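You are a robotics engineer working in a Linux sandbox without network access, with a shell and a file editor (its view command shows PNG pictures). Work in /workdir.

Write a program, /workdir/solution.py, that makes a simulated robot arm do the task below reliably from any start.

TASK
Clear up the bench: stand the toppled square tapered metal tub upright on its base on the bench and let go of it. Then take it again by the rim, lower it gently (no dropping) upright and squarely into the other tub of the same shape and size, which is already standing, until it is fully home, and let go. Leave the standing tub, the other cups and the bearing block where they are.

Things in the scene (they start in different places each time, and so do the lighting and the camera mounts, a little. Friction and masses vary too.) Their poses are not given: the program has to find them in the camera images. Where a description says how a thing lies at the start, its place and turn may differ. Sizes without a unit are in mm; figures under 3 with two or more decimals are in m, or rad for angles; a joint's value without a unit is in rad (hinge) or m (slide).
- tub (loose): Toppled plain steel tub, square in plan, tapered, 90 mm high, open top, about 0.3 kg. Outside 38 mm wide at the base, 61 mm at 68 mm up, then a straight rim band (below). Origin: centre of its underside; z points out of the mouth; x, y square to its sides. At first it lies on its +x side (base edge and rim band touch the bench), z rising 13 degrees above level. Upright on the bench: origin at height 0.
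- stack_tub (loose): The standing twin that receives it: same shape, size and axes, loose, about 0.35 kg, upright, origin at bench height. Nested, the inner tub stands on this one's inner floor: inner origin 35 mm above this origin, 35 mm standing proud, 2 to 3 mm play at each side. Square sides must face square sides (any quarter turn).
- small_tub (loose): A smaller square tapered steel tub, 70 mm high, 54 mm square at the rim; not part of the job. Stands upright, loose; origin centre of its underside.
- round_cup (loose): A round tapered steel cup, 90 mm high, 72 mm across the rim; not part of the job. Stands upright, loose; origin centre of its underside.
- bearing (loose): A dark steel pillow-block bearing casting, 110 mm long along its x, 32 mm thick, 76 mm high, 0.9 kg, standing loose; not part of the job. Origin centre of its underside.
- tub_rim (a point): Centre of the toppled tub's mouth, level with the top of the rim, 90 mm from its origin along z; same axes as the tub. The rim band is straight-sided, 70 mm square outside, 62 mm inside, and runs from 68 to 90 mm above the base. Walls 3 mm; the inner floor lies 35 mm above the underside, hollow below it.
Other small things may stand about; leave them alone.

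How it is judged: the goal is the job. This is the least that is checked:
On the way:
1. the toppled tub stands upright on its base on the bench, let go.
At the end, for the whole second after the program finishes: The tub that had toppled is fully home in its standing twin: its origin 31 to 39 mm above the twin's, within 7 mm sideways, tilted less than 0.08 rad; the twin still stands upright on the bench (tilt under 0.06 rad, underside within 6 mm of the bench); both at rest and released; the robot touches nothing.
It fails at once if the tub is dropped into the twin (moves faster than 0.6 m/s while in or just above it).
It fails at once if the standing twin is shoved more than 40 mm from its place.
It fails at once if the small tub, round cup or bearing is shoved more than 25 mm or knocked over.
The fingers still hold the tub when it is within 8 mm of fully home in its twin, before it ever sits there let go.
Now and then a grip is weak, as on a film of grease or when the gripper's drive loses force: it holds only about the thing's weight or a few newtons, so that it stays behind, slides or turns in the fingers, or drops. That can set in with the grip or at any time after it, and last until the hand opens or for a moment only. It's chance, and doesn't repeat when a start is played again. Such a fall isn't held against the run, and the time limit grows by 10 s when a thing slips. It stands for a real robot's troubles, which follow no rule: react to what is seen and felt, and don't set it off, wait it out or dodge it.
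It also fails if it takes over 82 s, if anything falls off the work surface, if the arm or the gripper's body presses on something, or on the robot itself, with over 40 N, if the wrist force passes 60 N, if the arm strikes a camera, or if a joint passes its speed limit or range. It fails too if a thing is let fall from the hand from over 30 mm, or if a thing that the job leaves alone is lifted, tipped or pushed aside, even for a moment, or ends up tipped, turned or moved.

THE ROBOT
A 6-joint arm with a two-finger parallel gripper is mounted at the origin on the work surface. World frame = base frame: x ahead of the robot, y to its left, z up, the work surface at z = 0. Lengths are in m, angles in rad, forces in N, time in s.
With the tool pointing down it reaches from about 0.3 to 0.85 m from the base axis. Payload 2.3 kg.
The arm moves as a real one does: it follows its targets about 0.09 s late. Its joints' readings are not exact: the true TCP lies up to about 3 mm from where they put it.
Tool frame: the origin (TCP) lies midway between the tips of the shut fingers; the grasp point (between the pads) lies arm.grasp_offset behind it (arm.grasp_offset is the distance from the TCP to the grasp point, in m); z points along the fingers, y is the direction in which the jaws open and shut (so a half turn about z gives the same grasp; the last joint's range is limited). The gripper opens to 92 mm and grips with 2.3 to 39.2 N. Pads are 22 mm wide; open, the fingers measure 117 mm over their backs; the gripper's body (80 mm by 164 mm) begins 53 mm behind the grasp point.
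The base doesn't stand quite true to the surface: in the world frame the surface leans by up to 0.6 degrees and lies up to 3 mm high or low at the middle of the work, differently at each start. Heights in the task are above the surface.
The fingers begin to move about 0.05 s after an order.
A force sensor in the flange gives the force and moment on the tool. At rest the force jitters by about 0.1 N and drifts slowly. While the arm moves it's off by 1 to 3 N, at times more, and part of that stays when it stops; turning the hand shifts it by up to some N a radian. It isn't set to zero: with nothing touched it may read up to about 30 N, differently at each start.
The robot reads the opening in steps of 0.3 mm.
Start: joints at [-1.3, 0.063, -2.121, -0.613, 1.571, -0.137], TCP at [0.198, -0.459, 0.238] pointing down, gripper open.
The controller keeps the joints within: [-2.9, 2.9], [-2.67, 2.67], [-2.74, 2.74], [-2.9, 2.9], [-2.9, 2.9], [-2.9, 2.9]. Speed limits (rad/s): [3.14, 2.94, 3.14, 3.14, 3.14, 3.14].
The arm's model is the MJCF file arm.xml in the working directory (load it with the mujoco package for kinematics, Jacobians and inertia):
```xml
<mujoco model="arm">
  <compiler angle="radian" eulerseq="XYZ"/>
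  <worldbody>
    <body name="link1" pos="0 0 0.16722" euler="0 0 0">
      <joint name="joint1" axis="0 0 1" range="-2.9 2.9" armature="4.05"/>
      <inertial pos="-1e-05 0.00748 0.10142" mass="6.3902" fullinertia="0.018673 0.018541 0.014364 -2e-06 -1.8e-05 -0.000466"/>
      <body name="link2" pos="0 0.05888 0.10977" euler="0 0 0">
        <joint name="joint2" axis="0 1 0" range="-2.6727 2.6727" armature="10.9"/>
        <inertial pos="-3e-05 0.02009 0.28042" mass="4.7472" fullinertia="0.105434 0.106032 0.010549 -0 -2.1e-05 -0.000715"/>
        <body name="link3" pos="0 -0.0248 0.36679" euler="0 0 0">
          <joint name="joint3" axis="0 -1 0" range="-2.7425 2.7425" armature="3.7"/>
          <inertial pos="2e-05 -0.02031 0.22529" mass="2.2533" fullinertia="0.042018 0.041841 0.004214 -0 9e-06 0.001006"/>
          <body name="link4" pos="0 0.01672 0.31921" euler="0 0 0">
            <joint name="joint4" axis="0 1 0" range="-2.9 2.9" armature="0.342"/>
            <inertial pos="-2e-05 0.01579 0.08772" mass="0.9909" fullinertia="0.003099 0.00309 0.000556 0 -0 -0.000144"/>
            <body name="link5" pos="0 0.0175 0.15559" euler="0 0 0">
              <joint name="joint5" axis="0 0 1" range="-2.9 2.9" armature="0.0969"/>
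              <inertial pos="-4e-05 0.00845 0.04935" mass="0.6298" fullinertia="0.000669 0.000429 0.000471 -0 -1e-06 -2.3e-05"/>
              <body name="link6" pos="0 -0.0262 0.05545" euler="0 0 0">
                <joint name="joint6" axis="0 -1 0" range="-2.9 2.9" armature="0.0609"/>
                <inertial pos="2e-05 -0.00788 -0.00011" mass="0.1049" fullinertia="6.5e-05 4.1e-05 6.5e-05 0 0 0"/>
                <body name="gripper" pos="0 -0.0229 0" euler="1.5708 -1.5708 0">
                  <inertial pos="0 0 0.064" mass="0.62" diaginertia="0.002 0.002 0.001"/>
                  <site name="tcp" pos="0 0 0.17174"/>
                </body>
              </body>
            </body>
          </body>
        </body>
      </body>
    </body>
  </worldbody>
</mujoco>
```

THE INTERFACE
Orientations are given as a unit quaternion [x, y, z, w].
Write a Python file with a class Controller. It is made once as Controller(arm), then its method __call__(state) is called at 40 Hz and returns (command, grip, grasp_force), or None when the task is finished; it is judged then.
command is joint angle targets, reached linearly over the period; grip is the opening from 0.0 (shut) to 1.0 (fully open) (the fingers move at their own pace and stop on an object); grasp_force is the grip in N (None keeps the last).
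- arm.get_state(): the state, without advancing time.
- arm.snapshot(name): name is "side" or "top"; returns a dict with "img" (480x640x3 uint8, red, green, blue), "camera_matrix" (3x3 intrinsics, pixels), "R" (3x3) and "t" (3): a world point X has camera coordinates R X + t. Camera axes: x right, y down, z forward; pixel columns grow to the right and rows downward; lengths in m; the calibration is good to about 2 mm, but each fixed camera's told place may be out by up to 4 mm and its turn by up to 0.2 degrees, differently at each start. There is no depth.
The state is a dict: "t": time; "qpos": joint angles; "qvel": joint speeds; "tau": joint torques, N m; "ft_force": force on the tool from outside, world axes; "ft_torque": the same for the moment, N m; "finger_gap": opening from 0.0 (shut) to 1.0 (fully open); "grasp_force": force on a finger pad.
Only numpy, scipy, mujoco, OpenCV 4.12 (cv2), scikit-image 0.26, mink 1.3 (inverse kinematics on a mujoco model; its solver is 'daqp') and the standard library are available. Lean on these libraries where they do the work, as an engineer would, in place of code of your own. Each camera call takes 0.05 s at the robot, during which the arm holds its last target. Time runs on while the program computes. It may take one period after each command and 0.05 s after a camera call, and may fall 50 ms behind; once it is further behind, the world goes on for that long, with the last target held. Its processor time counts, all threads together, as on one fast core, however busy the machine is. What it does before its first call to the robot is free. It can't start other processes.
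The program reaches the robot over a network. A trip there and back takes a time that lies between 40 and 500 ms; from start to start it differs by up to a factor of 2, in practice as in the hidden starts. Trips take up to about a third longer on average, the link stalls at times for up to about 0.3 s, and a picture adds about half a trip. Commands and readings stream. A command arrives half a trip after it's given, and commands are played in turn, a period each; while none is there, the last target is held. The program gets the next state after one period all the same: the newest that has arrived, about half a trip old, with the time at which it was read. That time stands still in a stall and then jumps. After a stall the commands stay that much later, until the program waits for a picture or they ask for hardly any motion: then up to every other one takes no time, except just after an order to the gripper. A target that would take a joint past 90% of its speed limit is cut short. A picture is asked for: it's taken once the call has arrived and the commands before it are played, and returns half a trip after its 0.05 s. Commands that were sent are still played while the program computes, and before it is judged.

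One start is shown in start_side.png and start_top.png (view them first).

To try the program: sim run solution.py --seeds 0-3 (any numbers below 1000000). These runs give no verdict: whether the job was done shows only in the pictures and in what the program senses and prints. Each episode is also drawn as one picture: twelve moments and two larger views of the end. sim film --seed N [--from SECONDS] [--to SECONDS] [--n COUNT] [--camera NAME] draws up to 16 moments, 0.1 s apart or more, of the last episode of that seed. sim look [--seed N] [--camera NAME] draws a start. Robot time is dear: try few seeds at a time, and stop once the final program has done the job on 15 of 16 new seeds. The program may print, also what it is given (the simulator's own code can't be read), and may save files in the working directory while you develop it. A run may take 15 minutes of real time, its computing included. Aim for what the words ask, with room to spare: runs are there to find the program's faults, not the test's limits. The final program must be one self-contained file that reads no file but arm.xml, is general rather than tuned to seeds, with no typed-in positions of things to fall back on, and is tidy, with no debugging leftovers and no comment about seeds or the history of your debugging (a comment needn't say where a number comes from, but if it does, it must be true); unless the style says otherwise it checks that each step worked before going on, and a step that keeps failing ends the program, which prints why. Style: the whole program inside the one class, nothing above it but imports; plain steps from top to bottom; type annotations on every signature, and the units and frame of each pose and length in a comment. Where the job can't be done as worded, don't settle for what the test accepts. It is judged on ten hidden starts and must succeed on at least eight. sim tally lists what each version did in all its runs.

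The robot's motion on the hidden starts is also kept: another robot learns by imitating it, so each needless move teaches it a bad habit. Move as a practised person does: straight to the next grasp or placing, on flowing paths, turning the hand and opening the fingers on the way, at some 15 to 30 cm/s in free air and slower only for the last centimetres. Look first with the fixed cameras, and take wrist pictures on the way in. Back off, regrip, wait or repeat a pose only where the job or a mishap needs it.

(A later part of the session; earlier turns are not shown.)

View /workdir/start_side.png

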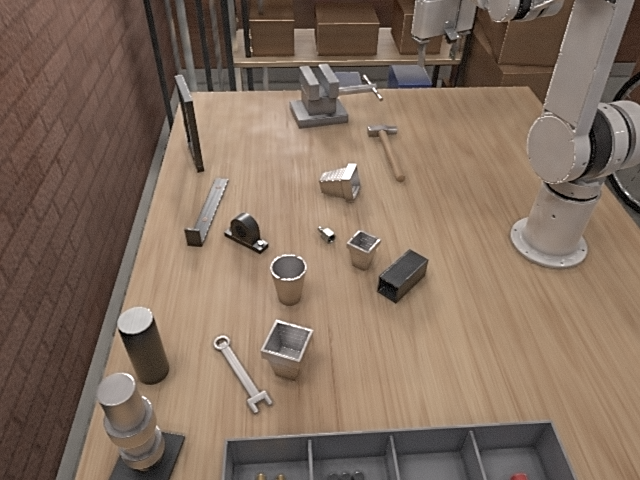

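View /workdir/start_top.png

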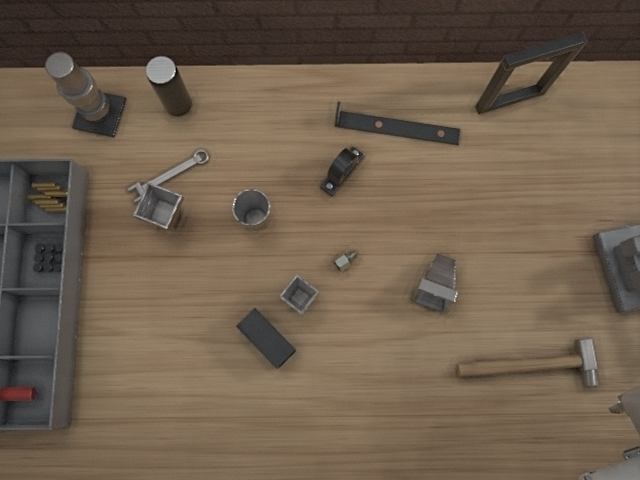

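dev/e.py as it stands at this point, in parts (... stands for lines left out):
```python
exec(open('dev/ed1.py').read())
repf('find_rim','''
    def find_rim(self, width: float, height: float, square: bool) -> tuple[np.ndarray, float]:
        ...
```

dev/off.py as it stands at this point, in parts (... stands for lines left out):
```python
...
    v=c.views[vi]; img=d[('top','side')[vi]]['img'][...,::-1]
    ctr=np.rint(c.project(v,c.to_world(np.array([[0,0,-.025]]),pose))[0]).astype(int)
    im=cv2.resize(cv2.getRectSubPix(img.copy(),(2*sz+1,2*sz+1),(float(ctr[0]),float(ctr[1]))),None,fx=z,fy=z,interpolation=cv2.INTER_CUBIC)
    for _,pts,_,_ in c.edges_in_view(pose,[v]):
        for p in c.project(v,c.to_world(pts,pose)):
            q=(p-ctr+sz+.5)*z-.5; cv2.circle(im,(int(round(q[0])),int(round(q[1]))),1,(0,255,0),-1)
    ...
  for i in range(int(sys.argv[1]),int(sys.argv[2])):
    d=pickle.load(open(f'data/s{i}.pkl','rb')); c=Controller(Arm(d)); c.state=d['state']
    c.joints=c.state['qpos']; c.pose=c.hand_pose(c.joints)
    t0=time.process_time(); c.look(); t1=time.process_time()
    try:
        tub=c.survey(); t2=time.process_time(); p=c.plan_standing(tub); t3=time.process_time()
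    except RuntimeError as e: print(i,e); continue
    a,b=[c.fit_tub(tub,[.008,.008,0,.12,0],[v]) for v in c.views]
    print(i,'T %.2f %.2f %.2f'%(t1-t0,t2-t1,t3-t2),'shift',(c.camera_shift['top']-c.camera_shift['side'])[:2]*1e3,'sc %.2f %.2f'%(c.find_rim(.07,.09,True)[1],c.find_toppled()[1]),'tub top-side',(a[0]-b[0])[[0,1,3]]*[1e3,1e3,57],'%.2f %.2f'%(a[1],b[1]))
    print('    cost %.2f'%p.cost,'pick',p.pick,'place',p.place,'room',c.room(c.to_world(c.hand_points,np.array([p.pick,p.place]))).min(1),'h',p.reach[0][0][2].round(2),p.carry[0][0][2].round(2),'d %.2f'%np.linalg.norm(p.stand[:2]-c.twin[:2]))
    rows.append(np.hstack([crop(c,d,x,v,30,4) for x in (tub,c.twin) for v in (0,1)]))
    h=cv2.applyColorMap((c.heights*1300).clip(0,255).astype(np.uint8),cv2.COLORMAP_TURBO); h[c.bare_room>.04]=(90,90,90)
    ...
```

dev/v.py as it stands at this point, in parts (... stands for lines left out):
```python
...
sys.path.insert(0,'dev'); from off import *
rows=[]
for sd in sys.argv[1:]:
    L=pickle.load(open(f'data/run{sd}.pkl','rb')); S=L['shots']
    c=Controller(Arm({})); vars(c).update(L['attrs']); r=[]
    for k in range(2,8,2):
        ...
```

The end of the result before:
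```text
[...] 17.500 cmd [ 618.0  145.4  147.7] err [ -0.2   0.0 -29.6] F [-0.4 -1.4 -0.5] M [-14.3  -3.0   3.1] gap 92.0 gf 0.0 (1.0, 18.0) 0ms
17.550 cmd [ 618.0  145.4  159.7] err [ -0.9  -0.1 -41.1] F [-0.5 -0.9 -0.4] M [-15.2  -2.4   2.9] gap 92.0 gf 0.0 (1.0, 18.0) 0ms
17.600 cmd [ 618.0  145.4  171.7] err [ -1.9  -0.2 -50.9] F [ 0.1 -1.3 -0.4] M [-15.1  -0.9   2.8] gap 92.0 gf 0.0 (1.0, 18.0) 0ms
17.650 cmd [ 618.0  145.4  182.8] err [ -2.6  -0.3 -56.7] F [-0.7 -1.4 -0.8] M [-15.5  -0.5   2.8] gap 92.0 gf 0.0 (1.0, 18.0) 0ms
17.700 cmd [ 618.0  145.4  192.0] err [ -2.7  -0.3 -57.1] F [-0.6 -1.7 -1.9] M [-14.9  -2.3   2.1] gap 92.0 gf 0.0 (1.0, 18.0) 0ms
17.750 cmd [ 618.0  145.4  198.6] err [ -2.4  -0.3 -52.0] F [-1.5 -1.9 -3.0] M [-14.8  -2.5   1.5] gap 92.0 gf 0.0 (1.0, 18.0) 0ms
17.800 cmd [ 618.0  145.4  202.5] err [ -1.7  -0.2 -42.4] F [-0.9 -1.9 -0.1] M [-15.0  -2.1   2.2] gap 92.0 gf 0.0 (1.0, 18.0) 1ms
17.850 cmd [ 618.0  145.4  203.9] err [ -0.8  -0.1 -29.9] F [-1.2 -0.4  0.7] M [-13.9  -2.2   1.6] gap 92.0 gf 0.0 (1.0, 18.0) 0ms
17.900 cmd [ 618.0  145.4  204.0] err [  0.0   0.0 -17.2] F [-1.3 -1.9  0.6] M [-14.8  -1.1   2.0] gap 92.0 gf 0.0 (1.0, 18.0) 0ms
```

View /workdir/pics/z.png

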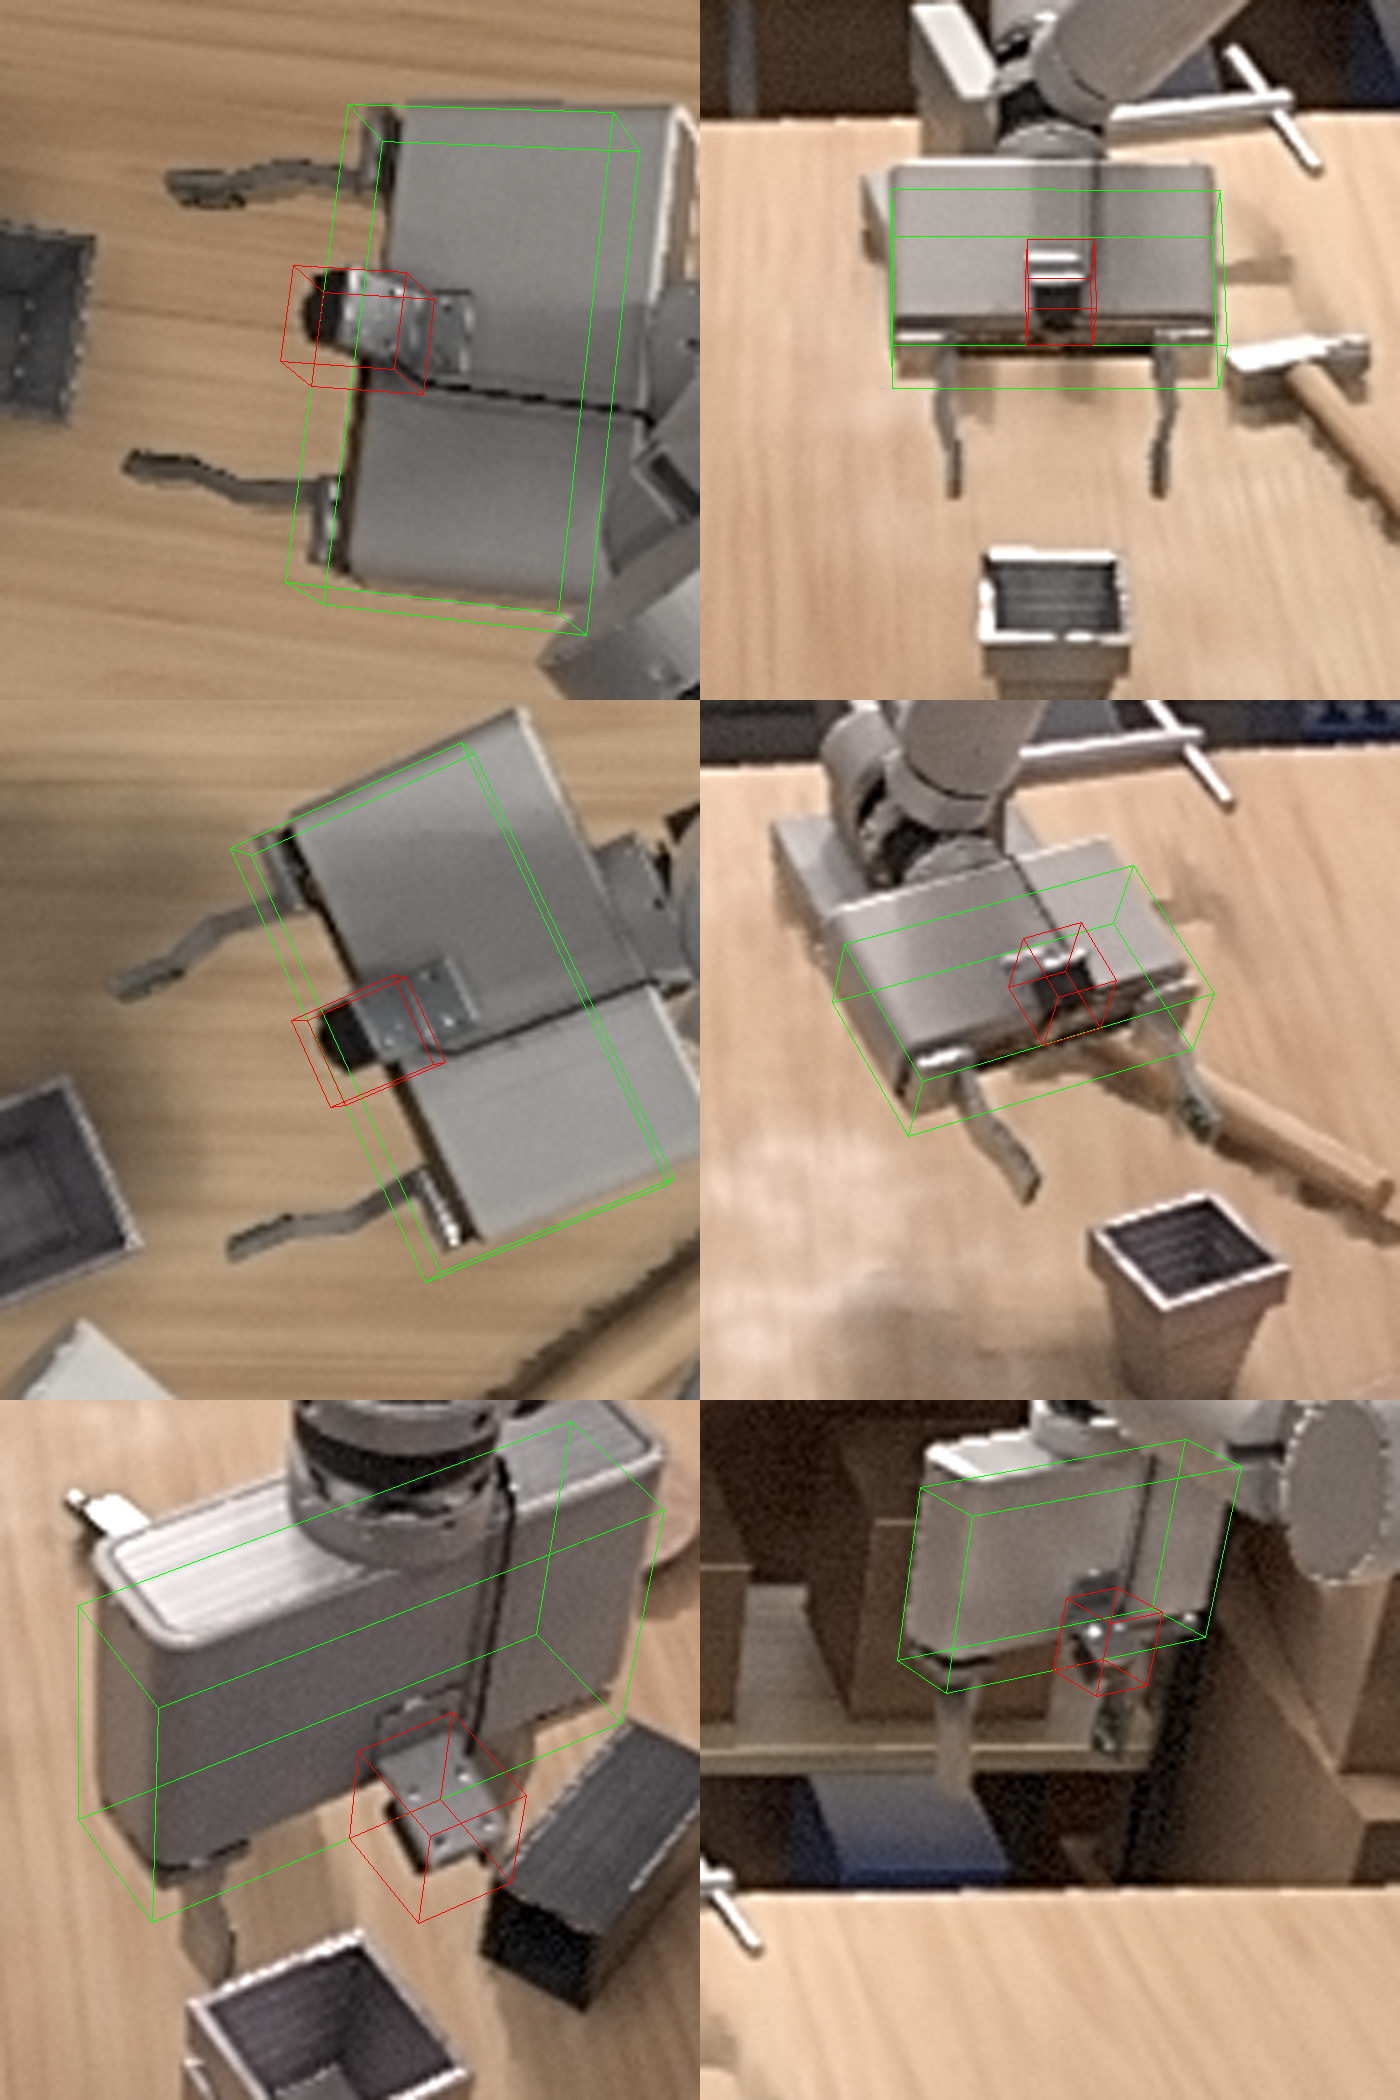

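```bash
cd /workdir; cat > dev/e.py <<'E'
exec(open('dev/ed1.py').read())
a=s.index("    Command = tuple"); b=s.index("    # ------------------------------------------------------------------ planning")
s=s[:a]+'''    class Mishap(Exception):
        """A step went wrong in a way that a fresh look and another try can mend."""

    Command = tuple[np.ndarray, float, float]  # joint targets (rad), opening (0 to 1), grip force (N)
    View = SimpleNamespace  # a developed picture with its camera

    PERIOD = 0.025  # s
    BAND_HEIGHT = 0.079  # m, centre of the rim band above the tub's underside
    BAND_WIDTH = 0.070  # m, over the outside
    LYING_LEAN = np.radians(76.8)  # rad, axis of a toppled tub from the vertical
    LYING_HEIGHT = 0.0366  # m, centre of a toppled tub's rim band above the bench
    NEST_RISE = 0.035  # m, nested tub above its twin
    JAW_SPAN = 0.092  # m, fully open
    BACK_OFF = 0.06  # m, along the fingers, to clear the view of a tub just let go
    HOVER = 0.014  # m, left to go when the hand starts to feel for contact
    TURN_FORCE = 26.0  # N, grip while turning the tub upright
    SEAT_FORCE = 18.0  # N, grip while nesting, light enough for the pads to slide if the tub jams
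    TOUCH_FORCE = 4.5  # N, rise of the upward force that counts as contact while feeling for it
    BUMP_FORCE = 10.0  # N, the same during a stroke, when the sensor is less exact
    STROKE_SPEED = 0.21  # m/s, highest mean speed of a stroke
    STROKE_JERK = 8.0  # m/s^3, keeps the arm from overshooting after short strokes
    TURN_SPEED = 0.95  # rad/s, highest mean speed of a turn of the hand
    JOINT_SPEED = 1.9  # rad/s, highest speed asked of a joint
    TOUCH_SPEED = 0.014  # m/s, while feeling for contact
    EDGE_MATCH = 0.3  # least edge strength at which a tub counts as seen
    CELL = 0.005  # m, grid of the bench maps
    MAP_CORNER = np.array([0.1, -0.65, 0.0])  # m, world frame; the maps cover the arm's reach
    MAP_SHAPE = (180, 250, 48)  # cells along world x, y, z
    MAX_TRIES = 5

    def __init__(self, arm: Any) -> None:
        cv2.setNumThreads(1)
        self.arm = arm
        self.model = self.build_model()
        self.scene = mujoco.MjData(self.model)
        self.configuration = mink.Configuration(self.model)
        self.tcp_task = mink.FrameTask("tcp", "site", position_cost=1.0, orientation_cost=0.3, lm_damping=0.01)
        self.edge_points, self.edge_directions, self.edge_weights = self.tub_edges()
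        self.on_rim = self.edge_points[:, 2] > 0.0109
        self.hand_points = self.hand_outline()
        self.grid = self.MAP_CORNER[:2] + self.CELL * np.dstack(np.indices(self.MAP_SHAPE[:2]))  # m, world x, y
        self.in_reach = np.abs(np.linalg.norm(self.grid, axis=2) - 0.575) < 0.275
        self.camera_shift = {"top": np.zeros(3), "side": np.zeros(3)}  # m, world frame
        self.hand_shift = np.zeros(5)  # m, world frame: a pose by the joints less the same by the cameras
        self.grip, self.force = 1.0, self.TURN_FORCE
        self.holding = False
        self.seated = False  # whether the hand has lowered the tub all the way into its twin
        self.steps = self.job()

    def __call__(self, state: dict) -> Command | None:
        self.state = state
        try:
            return next(self.steps, None)
        except RuntimeError as reason:
            print(f"Stopped: {reason}.")
            return None

    # ------------------------------------------------------------------ the job

    def job(self) -> Generator[Command, None, None]:
        """Looks, stands the tub up and nests it; after a mishap, finds the tub again and goes on from there."""
        self.joints = np.array(self.state["qpos"])
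        self.pose = self.start = self.hand_pose(self.joints)
        tub = self.survey()
        for tries in range(1, self.MAX_TRIES + 1):
            try:
                if tub[4] != 0:
                    tub = yield from self.stand_up(tub)
                yield from self.nest(tub)
                break
            except self.Mishap as mishap:
                print(f"Try {tries}, at {self.state['t']:.1f} s: {mishap}.")
                yield from self.let_go()
                if tries == self.MAX_TRIES:
                    raise RuntimeError(f"{tries} tries failed, the last because {mishap}") from mishap
            tub = yield from self.find_again()
            if self.seated and self.is_home(tub):
                break
        print("Done: the tub is home in its twin.")

    def stand_up(self, tub: np.ndarray) -> Generator[Command, None, np.ndarray]:
        """Stands the toppled tub on the bench, lets go, and returns its pose as then seen."""
        plan = self.plan_standing(tub)
        yield from self.take(self.route(plan.pick, 0.13), self.TURN_FORCE)

        # Lift it and turn it upright on the way to its place.
        if (yield from self.glide(self.route(self.raised(plan.place, self.HOVER), 0.13, plan.lying))):
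            yield from self.glide([self.raised(self.pose, self.HOVER)])

        # If it has turned in the fingers, turn the hand to make up for that.
        for _ in range(3):
            lean = self.lean_in_hand(plan.offset)
            if abs(lean) < 0.1:
                break
            print(f"The tub has turned in the fingers by {np.degrees(lean):.0f} degrees.")
            level = np.r_[plan.place[:4], np.clip(self.pose[4] - lean, -self.LYING_LEAN, self.LYING_LEAN)]
            yield from self.glide([self.raised(level, 2 * self.HOVER)])

        # Set it down, let go, and see that it stands.
        yield from self.feel_down(plan.place[2] - 0.014)
        release = self.pose
        yield from self.let_go()
        yield from self.glide([self.backed_off(release)])
        self.look()
        tub, match = self.fit_tub(plan.stand, [0.016, 0.016, 0, 0.06, 0], self.clearest_view(plan.stand))
        if match < self.EDGE_MATCH:
            raise self.Mishap("the tub is not standing where it was let go")

        # The jaws had centred the tub, so along their axis this ties the cameras to the joints.
        jaw_axis = self.rotation(release)[:, 1]
        self.hand_shift[:3] = jaw_axis * (jaw_axis @ (release - tub)[:3])
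        return tub

    def nest(self, tub: np.ndarray) -> Generator[Command, None, None]:
        """Takes the upright tub by the rim, lowers it home into its twin and lets go."""
        grasp, home = self.plan_nesting(tub)
        beside = np.linalg.norm((self.pose - grasp)[:3]) < self.BACK_OFF + 0.03
        yield from self.take([grasp] if beside else self.route(grasp, grasp[2] + 0.07), self.SEAT_FORCE)

        # Carry it over the twin's rim, unless it has fallen in already, and lower it until it rests.
        over_rim = self.twin[2] + (0.06 if self.in_twin(tub) else 0.115)  # m, grasp point above the bench
        if not (yield from self.glide(self.route(self.raised(home, self.HOVER), over_rim, grasp))):
            yield from self.feel_down(home[2] - 0.007)

        # The pads can have slid by the height of the band at most; a higher stop is a jam.
        if self.pose[2] > home[2] + 0.024:
            if not (yield from self.glide(self.route(self.raised(grasp, self.HOVER), over_rim, self.pose))):
                yield from self.feel_down(grasp[2] - 0.007)
            raise self.Mishap("the tub caught on its twin and was put back")
        self.seated = True

        yield from self.let_go()
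        yield from self.glide([self.raised(home, 0.08)])
        self.look()
        tub, match = self.fit_nested()
        if match < self.EDGE_MATCH or not self.is_home(tub):
            raise self.Mishap("the tub does not look fully home")

    def find_again(self) -> Generator[Command, None, np.ndarray]:
        """Swings the arm out of the cameras' way, further if need be, and returns the tub's pose."""
        start_bearing = np.arctan2(self.start[1], self.start[0])
        near_bearing = max(np.arctan2(self.pose[1], self.pose[0]) - 0.8, start_bearing)
        strokes = [self.raised(self.pose, max(0.19 - self.pose[2], 0.03))]
        for bearing in (near_bearing, start_bearing):
            radius = np.linalg.norm(self.start[:2])
            yaw = np.clip(self.pose[3], bearing - 2.2, bearing + 2.2)
            yield from self.glide(strokes + [np.r_[radius * np.cos(bearing), radius * np.sin(bearing), self.start[2], yaw, 0]])
            strokes = []
            self.look()
            tub = self.find_tub()
            if tub is not None:
                self.seated = self.seated and self.in_twin(tub)
                return tub
        raise RuntimeError("the tub is nowhere to be seen, standing or on its side")

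    def in_twin(self, tub: np.ndarray) -> bool:
        return bool(tub[2] > self.twin[2] + 0.02)

    def is_home(self, tub: np.ndarray) -> bool:
        return bool(abs(tub[2] - self.twin[2] - self.NEST_RISE) < 0.004)

    # ------------------------------------------------------------------ motion

    def take(self, strokes: Sequence[np.ndarray], force: float) -> Generator[Command, None, None]:
        """Moves in, shuts the fingers, and checks by the opening that they are on the rim band."""
        if (yield from self.glide(strokes)):
            raise self.Mishap("the hand met something on its way down")
        self.grip, self.force = 0.0, force
        began = moved = self.state["t"]
        gap = self.gap()
        while self.state["t"] < began + 2.0 and (gap > self.JAW_SPAN - 0.005 or self.state["t"] < moved + 0.07):
            yield self.command(self.pose)
            if abs(self.gap() - gap) > 0.0005:
                gap, moved = self.gap(), self.state["t"]
        if abs(gap - self.BAND_WIDTH) > 0.005:
            raise self.Mishap(f"the fingers shut to {gap * 1000:.0f} mm, not on the rim band")
        self.holding = True

    def let_go(self) -> Generator[Command, None, None]:
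        self.grip, self.holding = 1.0, False
        began = self.state["t"]
        while self.gap() < self.BAND_WIDTH + 0.006:
            if self.state["t"] > began + 3.0:
                raise RuntimeError("the fingers do not open")
            yield self.command(self.pose)

    def glide(self, strokes: Sequence[np.ndarray]) -> Generator[Command, None, bool]:
        """Moves the hand along strokes. Returns whether it stopped early, on meeting something below."""
        slowing = 1.0
        for _ in range(2):
            poses = self.path(strokes, slowing)
            joints = [self.joints]
            for pose in poses:
                joints.append(self.solve_joints(pose, joints[-1], 2))
            slowing = np.abs(np.diff(joints, axis=0)).max() / self.PERIOD / self.JOINT_SPEED
            if slowing <= 1:
                break
        lifts = []  # N, upward force on the hand so far
        for pose, target in zip(poses, joints[1:]):
            step = pose - self.pose
            self.pose, self.joints = pose, target
            yield target, self.grip, self.force
            if self.lost_tub():
                for share in np.linspace(0.9, 0.1, 9):
                    yield self.command(self.pose + share * step)
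                raise self.Mishap("the tub slipped out of the fingers")
            lifts.append(self.state["ft_force"][2])
            if step[2] < 0 and lifts[-1] - min(lifts[-20:]) > self.BUMP_FORCE:
                yield self.halt()
                return True
        return False

    def feel_down(self, floor: float) -> Generator[Command, None, None]:
        """Lowers the held tub slowly until it rests on something, or the hand is at the floor (m, world z)."""
        lifts = [self.state["ft_force"][2]]  # N
        deadline = self.state["t"] + 8.0
        while self.pose[2] > floor and self.state["t"] < deadline:
            # The target never runs far ahead of the last reading, however late that is.
            lead = self.hand_pose(self.state["qpos"])[2] - self.pose[2]
            yield self.command(self.raised(self.pose, -self.TOUCH_SPEED * self.PERIOD * (lead < 0.004)))
            if self.lost_tub():
                raise self.Mishap("the tub slipped out of the fingers")
            lifts.append(self.state["ft_force"][2])
            if lifts[-1] - np.percentile(lifts, 25) > self.TOUCH_FORCE:
                yield self.halt()
                return

    def path(self, strokes: Sequence[np.ndarray], slowing: float = 1.0, start: np.ndarray | None = None) -> np.ndarray:
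        """Hand poses, one per period, along overlapping minimum-jerk strokes to each of the given poses in turn."""
        start = self.pose if start is None else start
        steps = np.diff([start, *strokes], axis=0)
        lengths, turns = np.linalg.norm(steps[:, :3], axis=1), np.linalg.norm(steps[:, 3:], axis=1)
        spans = slowing * np.max([lengths / self.STROKE_SPEED, np.cbrt(60 * lengths / self.STROKE_JERK),
                                  turns / self.TURN_SPEED], axis=0).clip(0.4)
        begins = np.r_[0.0, np.cumsum(spans[:-1] - 0.55 * np.minimum(spans[:-1], spans[1:]))]
        times = np.arange(self.PERIOD, (begins + spans).max() + self.PERIOD, self.PERIOD)
        phase = ((times[:, None] - begins) / spans).clip(0, 1)
        return start + (phase ** 3 * (10 - 15 * phase + 6 * phase ** 2)) @ steps

    def command(self, pose: np.ndarray) -> Command:
        """The command for a hand pose close to the last one."""
        self.pose = pose
        self.joints = self.solve_joints(pose, self.joints, 2)
        return self.joints, self.grip, self.force

    def halt(self) -> Command:
        """The command that takes the target back up to the height at which the hand was last read."""
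        return self.command(self.raised(self.pose, self.hand_pose(self.state["qpos"])[2] - self.pose[2]))

    def gap(self) -> float:
        """Opening between the pads (m)."""
        return self.state["finger_gap"] * self.JAW_SPAN

    def lost_tub(self) -> bool:
        """Whether fingers that should hold the tub are closing on nothing, or are closer than any part of it is wide."""
        return self.holding and (self.gap() < 0.036 or (self.gap() < 0.06 and self.state["grasp_force"] < 0.5))

'''+s[b:]

repf('plan_standing','''
    def plan_standing(self, tub: np.ndarray) -> SimpleNamespace:
        """Chooses how to grip the toppled tub and where to stand it, square with its twin.

        The hand turns through the tub's whole lean, so it leans one way at the pick and the other
        way at the placing. Options are ranked by the hand's room and travel; the best are then
        checked for the arm's reach and room and for the cameras' view of the stood tub.
        """
        picks = []
        for lean, rise in itertools.product(np.radians(np.arange(0, 60, 8)), (0.0, 0.01, 0.02)):
            # rise: m, grasp point above the axis of the lying tub, which lifts the hand over its neighbours
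            pick = np.r_[tub[:3] - rise * self.rotation(tub)[:, 0], tub[3], lean]
            picks.append((self.hand_cost(pick[None])[0] + 30 * rise + (lean - self.LYING_LEAN / 2) ** 2, pick, rise))

        spots, spot_cost = self.free_spots(tub)
        options = []
        for (pick_cost, pick, rise), quarter in itertools.product(sorted(picks, key=self.first)[:8], range(-2, 3)):
            turn = self.quarter_turn_error(self.twin[3] - tub[3]) + quarter * np.pi / 2
            yaw = tub[3] + turn
            stands = np.c_[spots, np.tile([self.BAND_HEIGHT, yaw, 0.0], (len(spots), 1))]
            places = stands + [-rise * np.cos(yaw), -rise * np.sin(yaw), 0, 0, pick[4] - self.LYING_LEAN]
            costs = pick_cost + spot_cost + self.hand_cost(places) + self.hand_cost(stands) + 0.15 * turn ** 2
            options += [(costs[i], pick, places[i], stands[i]) for i in np.argsort(costs)[:5]]

        best = SimpleNamespace(cost=np.inf)
        for count, (cost, pick, place, stand) in enumerate(sorted(options, key=self.first)):
            if cost > best.cost or (count >= 40 and best.cost < 8):
                break
            home = np.r_[self.twin[:2], self.twin[2] + self.NEST_RISE, stand[3:]]
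            pick, place, home, stand, lying = self.least_wrist_turn(np.array([pick, place, home, stand, tub]))
            joints = [self.reachable(pose) for pose in (pick, place, self.backed_off(place), home)]
            if any(q is None for q in joints):
                continue
            cost += self.arm_cost(joints[0]) + self.arm_cost(joints[1])
            held, free = ([1 - self.rim_in_view(view, stand, q) for view in self.views] for q in joints[1:3])
            cost += 0.6 * min(held) + 0.2 * sum(held) + 0.8 * free[0] + 0.6 * min(free)
            if cost < best.cost:
                offset = (stand - place)[:3] @ self.rotation(stand)  # m, tub axes: from the grasp point to its pose
                best = SimpleNamespace(cost=cost, pick=pick, place=place, stand=stand, lying=lying, offset=offset)
        if best.cost > 15:
            raise RuntimeError("there is no way to stand the tub up clear of the things around it")
        return best

    def plan_nesting(self, tub: np.ndarray) -> tuple[np.ndarray, np.ndarray]:
        """Hand poses for taking the upright tub from above and for holding it home in its twin."""
        options = []
        for quarter in range(-2, 3):
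            yaw = self.pose[3] + self.quarter_turn_error(tub[3] - self.pose[3]) + quarter * np.pi / 2
            grasp = np.r_[tub[:3], yaw, 0.0] + self.hand_shift
            home = np.r_[self.twin[:3], yaw + self.quarter_turn_error(self.twin[3] - yaw), 0.0] + self.hand_shift
            options.append((abs(quarter) + self.hand_cost(grasp[None])[0], grasp, self.raised(home, self.NEST_RISE)))
        for cost, grasp, home in sorted(options, key=self.first):
            if cost < 12 and self.reachable(grasp) is not None and self.reachable(home) is not None:
                return grasp, home
        raise RuntimeError("there is no way to take the standing tub clear of the things around it")
''')
repf('route','''
    def route(self, goal: np.ndarray, lowest: float, tub: np.ndarray | None = None) -> list[np.ndarray]:
        """The lowest up, over and down strokes that clear everything.

        lowest: m, least height of the grasp point above the bench on the way over. tub: pose of a held tub now.
        """
        start, points = self.pose, self.hand_points
        if tub is not None:
            points = np.r_[points, (self.to_world(self.edge_points[::3], tub) - start[:3]) @ self.rotation(start)]
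        for height in lowest + 0.02 * np.arange(7):
            strokes = [np.r_[goal[:2], height, goal[3:]], goal]
            if start[2] < height - 0.005:
                strokes.insert(0, np.r_[start[:2], height, start[3:]])
            poses = self.path(strokes)[::3]
            room = self.room(self.to_world(points, poses)).min(axis=1)
            # Near either end the hand can have no more room than it has at that end.
            wanted = np.min([room[end] - 0.004 + 0.3 * np.linalg.norm((poses - poses[end])[:, :2], axis=1)
                             for end in (0, -1)], axis=0).clip(max=0.02)
            if (room >= wanted).all():
                break
        return strokes
''')
rep(""", slowing: float = 1.0, start: np.ndarray | None = None)""",", slowing: float = 1.0)")
rep("        start = self.pose if start is None else start\n        steps = np.diff([start, *strokes]","        steps = np.diff([self.pose, *strokes]")
rep("return start + (phase","return self.pose + (phase")
rep("for poses 0 and 1.","for the first three poses.")
rep("np.arctan2(turned[:2, 1], turned[:2, 0]) - turned[:2, 3]","np.arctan2(turned[:3, 1], turned[:3, 0]) - turned[:3, 3]")
repf('view_cost','''
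    def rim_in_view(self, view: View, tub: np.ndarray, joints: np.ndarray) -> float:
        """The share of a tub's rim that a camera sees past the arm."""
        self.set_scene(joints, tub)
        return self.visible(view, self.to_world(self.edge_points[self.on_rim][::4], tub)).mean()
''')
repf('survey','''
    def survey(self) -> np.ndarray:
        """Finds the twin, the other things and the toppled tub, whose pose it returns."""
        self.look()
        self.unclaimed = self.in_reach.copy()  # cells of the bench map that no known vessel takes
        vessels = []
        for width, height, square in ((self.BAND_WIDTH, 0.09, True), (0.072, 0.09, False), (0.054, 0.07, True)):
            pose, match = self.find_rim(width, height, square)
            if match > 0.5:
                vessels.append((pose, width, height, square))
                self.unclaimed &= np.linalg.norm(self.grid - pose[:2], axis=2) > 0.045
            elif not vessels:
                raise RuntimeError("the standing tub is not to be seen")
        self.twin = np.r_[vessels[0][0][:2], self.BAND_HEIGHT, vessels[0][0][3:]]
        self.align_cameras()
        tub, match = self.find_toppled()
        if match < 0.65:
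            raise RuntimeError("the toppled tub is not to be seen")
        self.map_bench(tub, [(self.twin, *vessels[0][1:]), *vessels[1:]])
        return tub

    def find_tub(self) -> np.ndarray | None:
        """After a mishap: the tub's pose, in its twin, standing or toppled, or None if it is not in clear view."""
        top, joints = self.views[0], self.state["qpos"]
        tub, match = self.fit_nested()
        if self.in_twin(tub) and match > self.EDGE_MATCH:
            tub, _ = self.fit_tub(tub, [0.01, 0.01, 0, 0.1, 0], self.clearest_view(tub))
            tub, _ = self.fit_tub(tub, [0, 0, 0.012, 0, 0], self.views[1])
            if self.is_home(tub):
                self.twin = self.raised(tub, self.twin[2] - tub[2])
            return tub

        if self.rim_in_view(top, self.twin, joints) > 0.9:  # a falling tub may have knocked it
            twin, match = self.fit_tub(self.twin, [0.024, 0.024, 0, 0.3, 0], top)
            self.twin = twin if match > self.EDGE_MATCH else self.twin
        standing, standing_match = self.find_rim(self.BAND_WIDTH, 0.09, True)
        standing, _ = self.fit_tub(self.raised(standing, self.BAND_HEIGHT - 0.09), [0.008, 0.008, 0, 0.1, 0], top)
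        found = []
        for tub, match in (self.find_toppled(), (standing, standing_match)):
            edges = np.mean([self.fit_tub(tub, [0.01, 0.01, 0, 0, 0], view)[1] for view in self.views])
            self.set_scene(joints, self.raised(tub, -1.0))
            if match > 0.65 and edges > self.EDGE_MATCH and self.visible(top, self.to_world(self.edge_points[::4], tub)).mean() > 0.9:
                found.append((edges, tub))
        return max(found, key=self.first)[1] if found else None

    def fit_nested(self) -> tuple[np.ndarray, float]:
        """Pose of the uppermost tub at the twin's place, with its height from the side picture, and the match."""
        fits = [self.fit_tub(self.raised(self.twin, rise), [0.004, 0, 0.018, 0.05, 0], self.views[1])
                for rise in (0, self.NEST_RISE, 2 * self.NEST_RISE)]
        return fits[np.argmax([match for _, match in fits])]

    def lean_in_hand(self, offset: np.ndarray) -> float:
        """Looks at the held tub and returns its lean. offset: m, tub axes, from the grasp point to its pose."""
        self.look()

        def match(lean: float) -> float:
            tub = np.r_[self.pose[:4], lean]
            tub[:3] = self.to_world(offset[None], tub)[0]
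            fits = [self.fit_tub(tub, [0.018, 0.018, 0, 0, 0], view)[1] for view in self.views]
            return np.average(fits, weights=[0.01 + self.rim_in_view(view, tub, self.state["qpos"]) for view in self.views])

        matches = {lean: match(lean) for lean in (0.0, -0.14, 0.14)}
        if matches[0.0] < max(*matches.values(), 1.25 * self.EDGE_MATCH):
            matches |= {lean: match(lean) for lean in 0.14 * np.r_[-10:-1, 2:11]}
        lean = max(matches, key=matches.get)
        return lean if matches[lean] > self.EDGE_MATCH else 0.0

    def clearest_view(self, tub: np.ndarray) -> View:
        """The top picture, which is the more exact, unless the arm hides much of the tub's rim in it."""
        top, side = (self.rim_in_view(view, tub, self.state["qpos"]) for view in self.views)
        return self.views[0] if top >= 0.6 * side else self.views[1]
''')
rep("(match * self.in_reach)","(match * self.unclaimed)")
rep("matches.append((match[cell], np.r_","matches.append((match[cell] * self.unclaimed[cell], np.r_")
rep("0.12, 0], [view])[0]","0.1, 0], view)[0]")
rep("        steel *= np.linalg.norm(self.grid - self.twin[:2], axis=2) > 0.05\n","")
rep("(blobs < 0.999) & self.in_reach","(blobs < 0.999) & self.unclaimed")
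rep("0.15, 0])[0], score","0.12, 0], self.views[0])[0], score")
repf('fit_tub','''
    def fit_tub(self, guess: np.ndarray, leeway: Sequence[float], view: View) -> tuple[np.ndarray, float]:
        """The tub pose within guess +- leeway whose edges best match a picture, and their mean strength (0 to 1)."""
        points, normals, weights = self.edges_in_view(guess, view)
        if len(points) < 20:
            return guess, 0.0
        pose, span, step = guess, np.array(leeway), np.array([0.002, 0.002, 0.002, 0.05, 0.05])
        for _ in range(3):  # ever finer grids
            axes = [np.linspace(-reach, reach, 2 * int(np.ceil(reach / size - 1e-6)) + 1) for reach, size in zip(span, step)]
            poses = pose + np.stack(np.meshgrid(*axes), axis=-1).reshape(-1, 5)
            slopes = self.sample(view.slopes, view, self.to_world(points, poses), cv2.INTER_CUBIC)
            across = np.abs(slopes[..., ::2] * normals[:, :1] + slopes[..., 1::2] * normals[:, 1:])
            strengths = (across / (across + 0.12)).reshape(len(poses), -1) @ weights.ravel() / (weights.sum() + 5)
            pose, span, step = poses[strengths.argmax()], 2 * step / 3 * (span > 0), step / 3
        return pose, strengths.max()
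''')
repf('edges_in_view','''
    def edges_in_view(self, tub: np.ndarray, view: View) -> tuple[np.ndarray, np.ndarray, np.ndarray]:
        """The tub's edge points that a camera sees, their normals in the picture and their weights."""
        self.set_scene(self.state["qpos"], tub)
        points = self.to_world(self.edge_points, tub)
        pixels = self.project(view, points)
        along = self.project(view, self.to_world(self.edge_points + 0.001 * self.edge_directions, tub)) - pixels
        length = np.linalg.norm(along, axis=1, keepdims=True) + 1e-9
        # Other edges that almost coincide with the rim in the picture would only bias a fit.
        rim = cv2.convexHull(pixels[self.on_rim].astype(np.float32))
        apart = np.array([abs(cv2.pointPolygonTest(rim, tuple(pixel), True)) > 3.5 for pixel in pixels])
        seen = self.visible(view, points) & (apart | self.on_rim)
        normals = along[:, ::-1] * [1, -1] / length
        return self.edge_points[seen], normals[seen].astype(np.float32), (self.edge_weights * length / length.max())[seen]
''')
repf('edge_strength','@@'); s=s.replace('@@\n\n','')
s=s.replace("view: SimpleNamespace","view: View").replace("shift: np.ndarray) -> SimpleNamespace","shift: np.ndarray) -> View")
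rep("size=[0.04, 0.084, 0.045], pos=[0, 0, 0.064])","size=[0.025, 0.085, 0.052], pos=[0, 0, 0.052])\n        gripper.add_geom(type=kind.mjGEOM_BOX, size=[0.02, 0.018, 0.022], pos=[-0.04, 0, 0.088])  # bracket")
rep("""(0.08, 0.11, 0.14))
        return np.array([*fingers, *underside, *flanks])""","""(0.08, 0.12, 0.16))
        bracket = itertools.product((-0.058, 0.058), (-0.016, 0.016), (0.058, 0.085))  # on either side, for either grip
        return np.array([*fingers, *underside, *flanks, *bracket])""")
rep("from scipy import ndimage, optimize","from scipy import ndimage")
open('solution.py','w').write(s)
t=open('dev/off.py').read()
t=t.replace("for _,pts,_,_ in c.edges_in_view(pose,[v]):","for pts in c.edges_in_view(pose,v)[:1]:").replace("0,.12,0],[v])","0,.12,0],v)").replace("c.look(); t1","t1").replace("c.find_rim(.07,.09,True)[1],","c.find_rim(.07,.09,True)[1],").replace("p.reach[0][0][2].round(2),p.carry[0][0][2].round(2)","c.route(p.pick,.13)[0][2].round(2)")
open('dev/off.py','w').write(t)
E
python dev/e.py; OMP_NUM_THREADS=1 python dev/off.py 0 12
cat > dev/v.py <<'E'
import sys,pickle,numpy as np,cv2,time
sys.path.insert(0,'dev'); from off import *
for sd in sys.argv[1:]:
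    L=pickle.load(open(f'data/run{sd}.pkl','rb')); S=L['shots']
    c=Controller(Arm({})); vars(c).update(L['attrs']); r=[]
    for k in range(2,8,2):
        d={'top':S[k][1],'side':S[k+1][1],'state':S[k+1][2]}; c.arm.d=d; c.look(); c.pose=h=L['rows'][S[k][3]-1][2]
        if k==2:
            st=np.r_[h[:2],.079,h[3],0]
            for v in c.views: print(sd,'lean',np.array([c.fit_tub(np.r_[h[:4],l],[.018,.018,0,0,0],v)[1] for l in .14*np.arange(-10,11)]).round(2))
            t=time.process_time(); print(c.lean_in_hand(np.zeros(3)),time.process_time()-t)
        if k==4:
            for v in c.views: t=time.process_time(); p,s=c.fit_tub(st,[.016,.016,0,.06,0],v); print('stood',(p-st)*1e3,s,time.process_time()-t)
        if k==6:
            t=time.process_time(); p,s=c.fit_nested(); print('nest',(p-c.twin)*1e3,s,time.process_time()-t)
E
OMP_NUM_THREADS=1 python dev/v.py 2 3 902
```

```text
0 T 0.00 0.57 0.41 shift [-2.    -1.333] sc 0.55 0.98 tub top-side [-3.333 -7.333 -1.963] 0.36 0.45
    cost 2.36 pick [ 0.494 -0.301  0.037 -1.983  0.559] place [ 0.61  -0.005  0.079 -1.222 -0.782] room [0.052 0.04 ] h 0.13 d 0.21
1 T 0.00 0.55 0.04 shift [ 2.889 -3.333] sc 0.51 0.99 tub top-side [ 0.    -2.    -0.633] 0.35 0.42
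    cost 3.12 pick [ 0.637 -0.118  0.056 -0.53   0.279] place [ 0.518 -0.055  0.079  1.48  -1.061] room [0.016 0.092] h 0.13 d 0.12
2 T 0.00 0.56 0.12 shift [1.111 1.333] sc 0.49 1.00 tub top-side [-1.556 -4.222  0.317] 0.41 0.50
    cost 1.88 pick [ 0.608 -0.243  0.037 -1.777 -0.559] place [ 0.505 -0.14   0.079 -1.611  0.782] room [0.04  0.087] h 0.13 d 0.31
3 T 0.00 0.68 0.05 shift [3.333 5.333] sc 0.47 0.99 tub top-side [ 1.111 -0.889  0.   ] 0.38 0.46
    cost 2.77 pick [ 0.52  -0.182  0.037 -0.868 -0.279] place [ 0.415 -0.125  0.079 -1.17   1.061] room [0.049 0.065] h 0.13 d 0.47
4 T 0.00 0.53 0.17 shift [ 1.111 -2.889] sc 0.48 0.96 tub top-side [-1.111 -3.111 -0.317] 0.34 0.36
    cost 1.49 pick [ 0.613 -0.212  0.037  0.461 -0.419] place [ 0.505 -0.065  0.079 -1.06   0.922] room [0.1   0.074] h 0.13 d 0.12
5 T 0.00 0.52 0.06 shift [ 0.444 -0.667] sc 0.46 0.95 tub top-side [-4.222 -1.556 -2.28 ] 0.41 0.47
    cost 2.14 pick [ 0.499 -0.315  0.037 -1.057 -0.279] place [ 0.43  -0.095  0.079 -1.332  1.061] room [0.044 0.046] h 0.13 d 0.30
6 T 0.00 0.53 0.09 shift [0.    0.222] sc 0.48 1.00 tub top-side [ 3.111  0.    -1.33 ] 0.37 0.41
    cost 1.52 pick [ 0.433 -0.158  0.037 -1.253 -0.419] place [ 0.61  -0.11   0.079 -1.823  0.922] room [0.044 0.04 ] h 0.13 d 0.19
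7 T 0.00 0.52 0.28 shift [ 2.    -1.333] sc 0.50 0.99 tub top-side [-2.    -2.     0.317] 0.40 0.45
    cost 2.99 pick [ 0.567 -0.164  0.037  0.144 -0.279] place [ 0.43  -0.08   0.079 -1.911  1.061] room [0.043 0.059] h 0.13 d 0.35
8 T 0.00 0.60 0.10 shift [-0.444 -3.333] sc 0.54 1.00 tub top-side [1.111 1.778 0.   ] 0.38 0.38
    cost 5.38 pick [ 0.571 -0.046  0.056  1.544  0.   ] place [ 0.455 -0.037  0.079 -1.043  1.34 ] room [0.014 0.052] h 0.13 d 0.21
9 T 0.00 0.60 0.35 shift [-1.333  6.889] sc 0.56 0.96 tub top-side [-0.222 -6.667 -0.317] 0.34 0.39
    cost 2.52 pick [ 0.652 -0.288  0.037  1.716 -0.279] place [ 0.445 -0.17   0.079  0.764  1.061] room [0.048 0.052] h 0.13 d 0.31
10 T 0.00 0.54 0.30 shift [5.778 2.222] sc 0.54 1.00 tub top-side [-1.333  0.667  0.   ] 0.40 0.37
    cost 2.16 pick [ 0.52  -0.329  0.037 -1.164  0.559] place [ 0.58  -0.14   0.079 -1.843 -0.782] room [0.071 0.04 ] h 0.13 d 0.24
11 T 0.00 0.55 0.11 shift [10.667  2.889] sc 0.51 1.00 tub top-side [0.444 2.222 0.95 ] 0.45 0.45
    cost 2.08 pick [ 0.454 -0.253  0.037  1.565  0.559] place [ 0.445 -0.095  0.079  1.025 -0.782] room [0.047 0.061] h 0.13 d 0.33
2 lean [0.26 0.28 0.31 0.31 0.33 0.34 0.37 0.41 0.43 0.42 0.42 0.41 0.36 0.32 0.31 0.25 0.22 0.24 0.28 0.28 0.41]
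2 lean [0.36 0.38 0.36 0.37 0.37 0.36 0.33 0.32 0.35 0.45 0.49 0.41 0.39 0.37 0.43 0.39 0.39 0.4  0.36 0.37 0.35]
0.0 0.07655204300000007
stood [2.444 5.778 0.    5.556 0.   ] 0.4736894911707884 0.026042254999999903
stood [  3.556  13.111   0.    -27.778   0.   ] 0.5126501225982583 0.03431854099999998
nest [-0.222  0.    34.778 -5.556  0.   ] 0.5440912148897886 0.03232586000000004
3 lean [0.28 0.31 0.33 0.33 0.35 0.35 0.4  0.46 0.49 0.49 0.49 0.48 0.42 0.36 0.32 0.32 0.3  0.27 0.29 0.29 0.44]
3 lean [0.29 0.3  0.3  0.31 0.34 0.34 0.35 0.33 0.33 0.42 0.47 0.42 0.35 0.34 0.32 0.42 0.32 0.27 0.26 0.25 0.26]
0.0 0.0714927219999999
stood [-2.444  5.111  0.     5.556  0.   ] 0.5268929714745868 0.021023889000000073
stood [ -0.222   9.333   0.    -16.667   0.   ] 0.4849665410174995 0.027891499999999958
nest [-0.889  0.    34.111  0.     0.   ] 0.4984904902126059 0.0258917139999999
902 lean [0.25 0.28 0.32 0.32 0.32 0.32 0.36 0.39 0.42 0.42 0.42 0.42 0.36 0.31 0.3  0.25 0.24 0.25 0.28 0.31 0.41]
902 lean [0.34 0.34 0.32 0.27 0.28 0.31 0.3  0.27 0.26 0.29 0.38 0.46 0.36 0.36 0.44 0.42 0.42 0.41 0.37 0.35 0.31]
0.14 0.33985432000000015
stood [ 2.667 14.667  0.    -5.556  0.   ] 0.46844141188261273 0.019055789999999906
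stood [ 4.444 17.778  0.    11.111  0.   ] 0.48052309336216636 0.026202904999999888
nest [ 5.333  0.    30.111 11.111  0.   ] 0.531787860227315 0.030446844000000084
```

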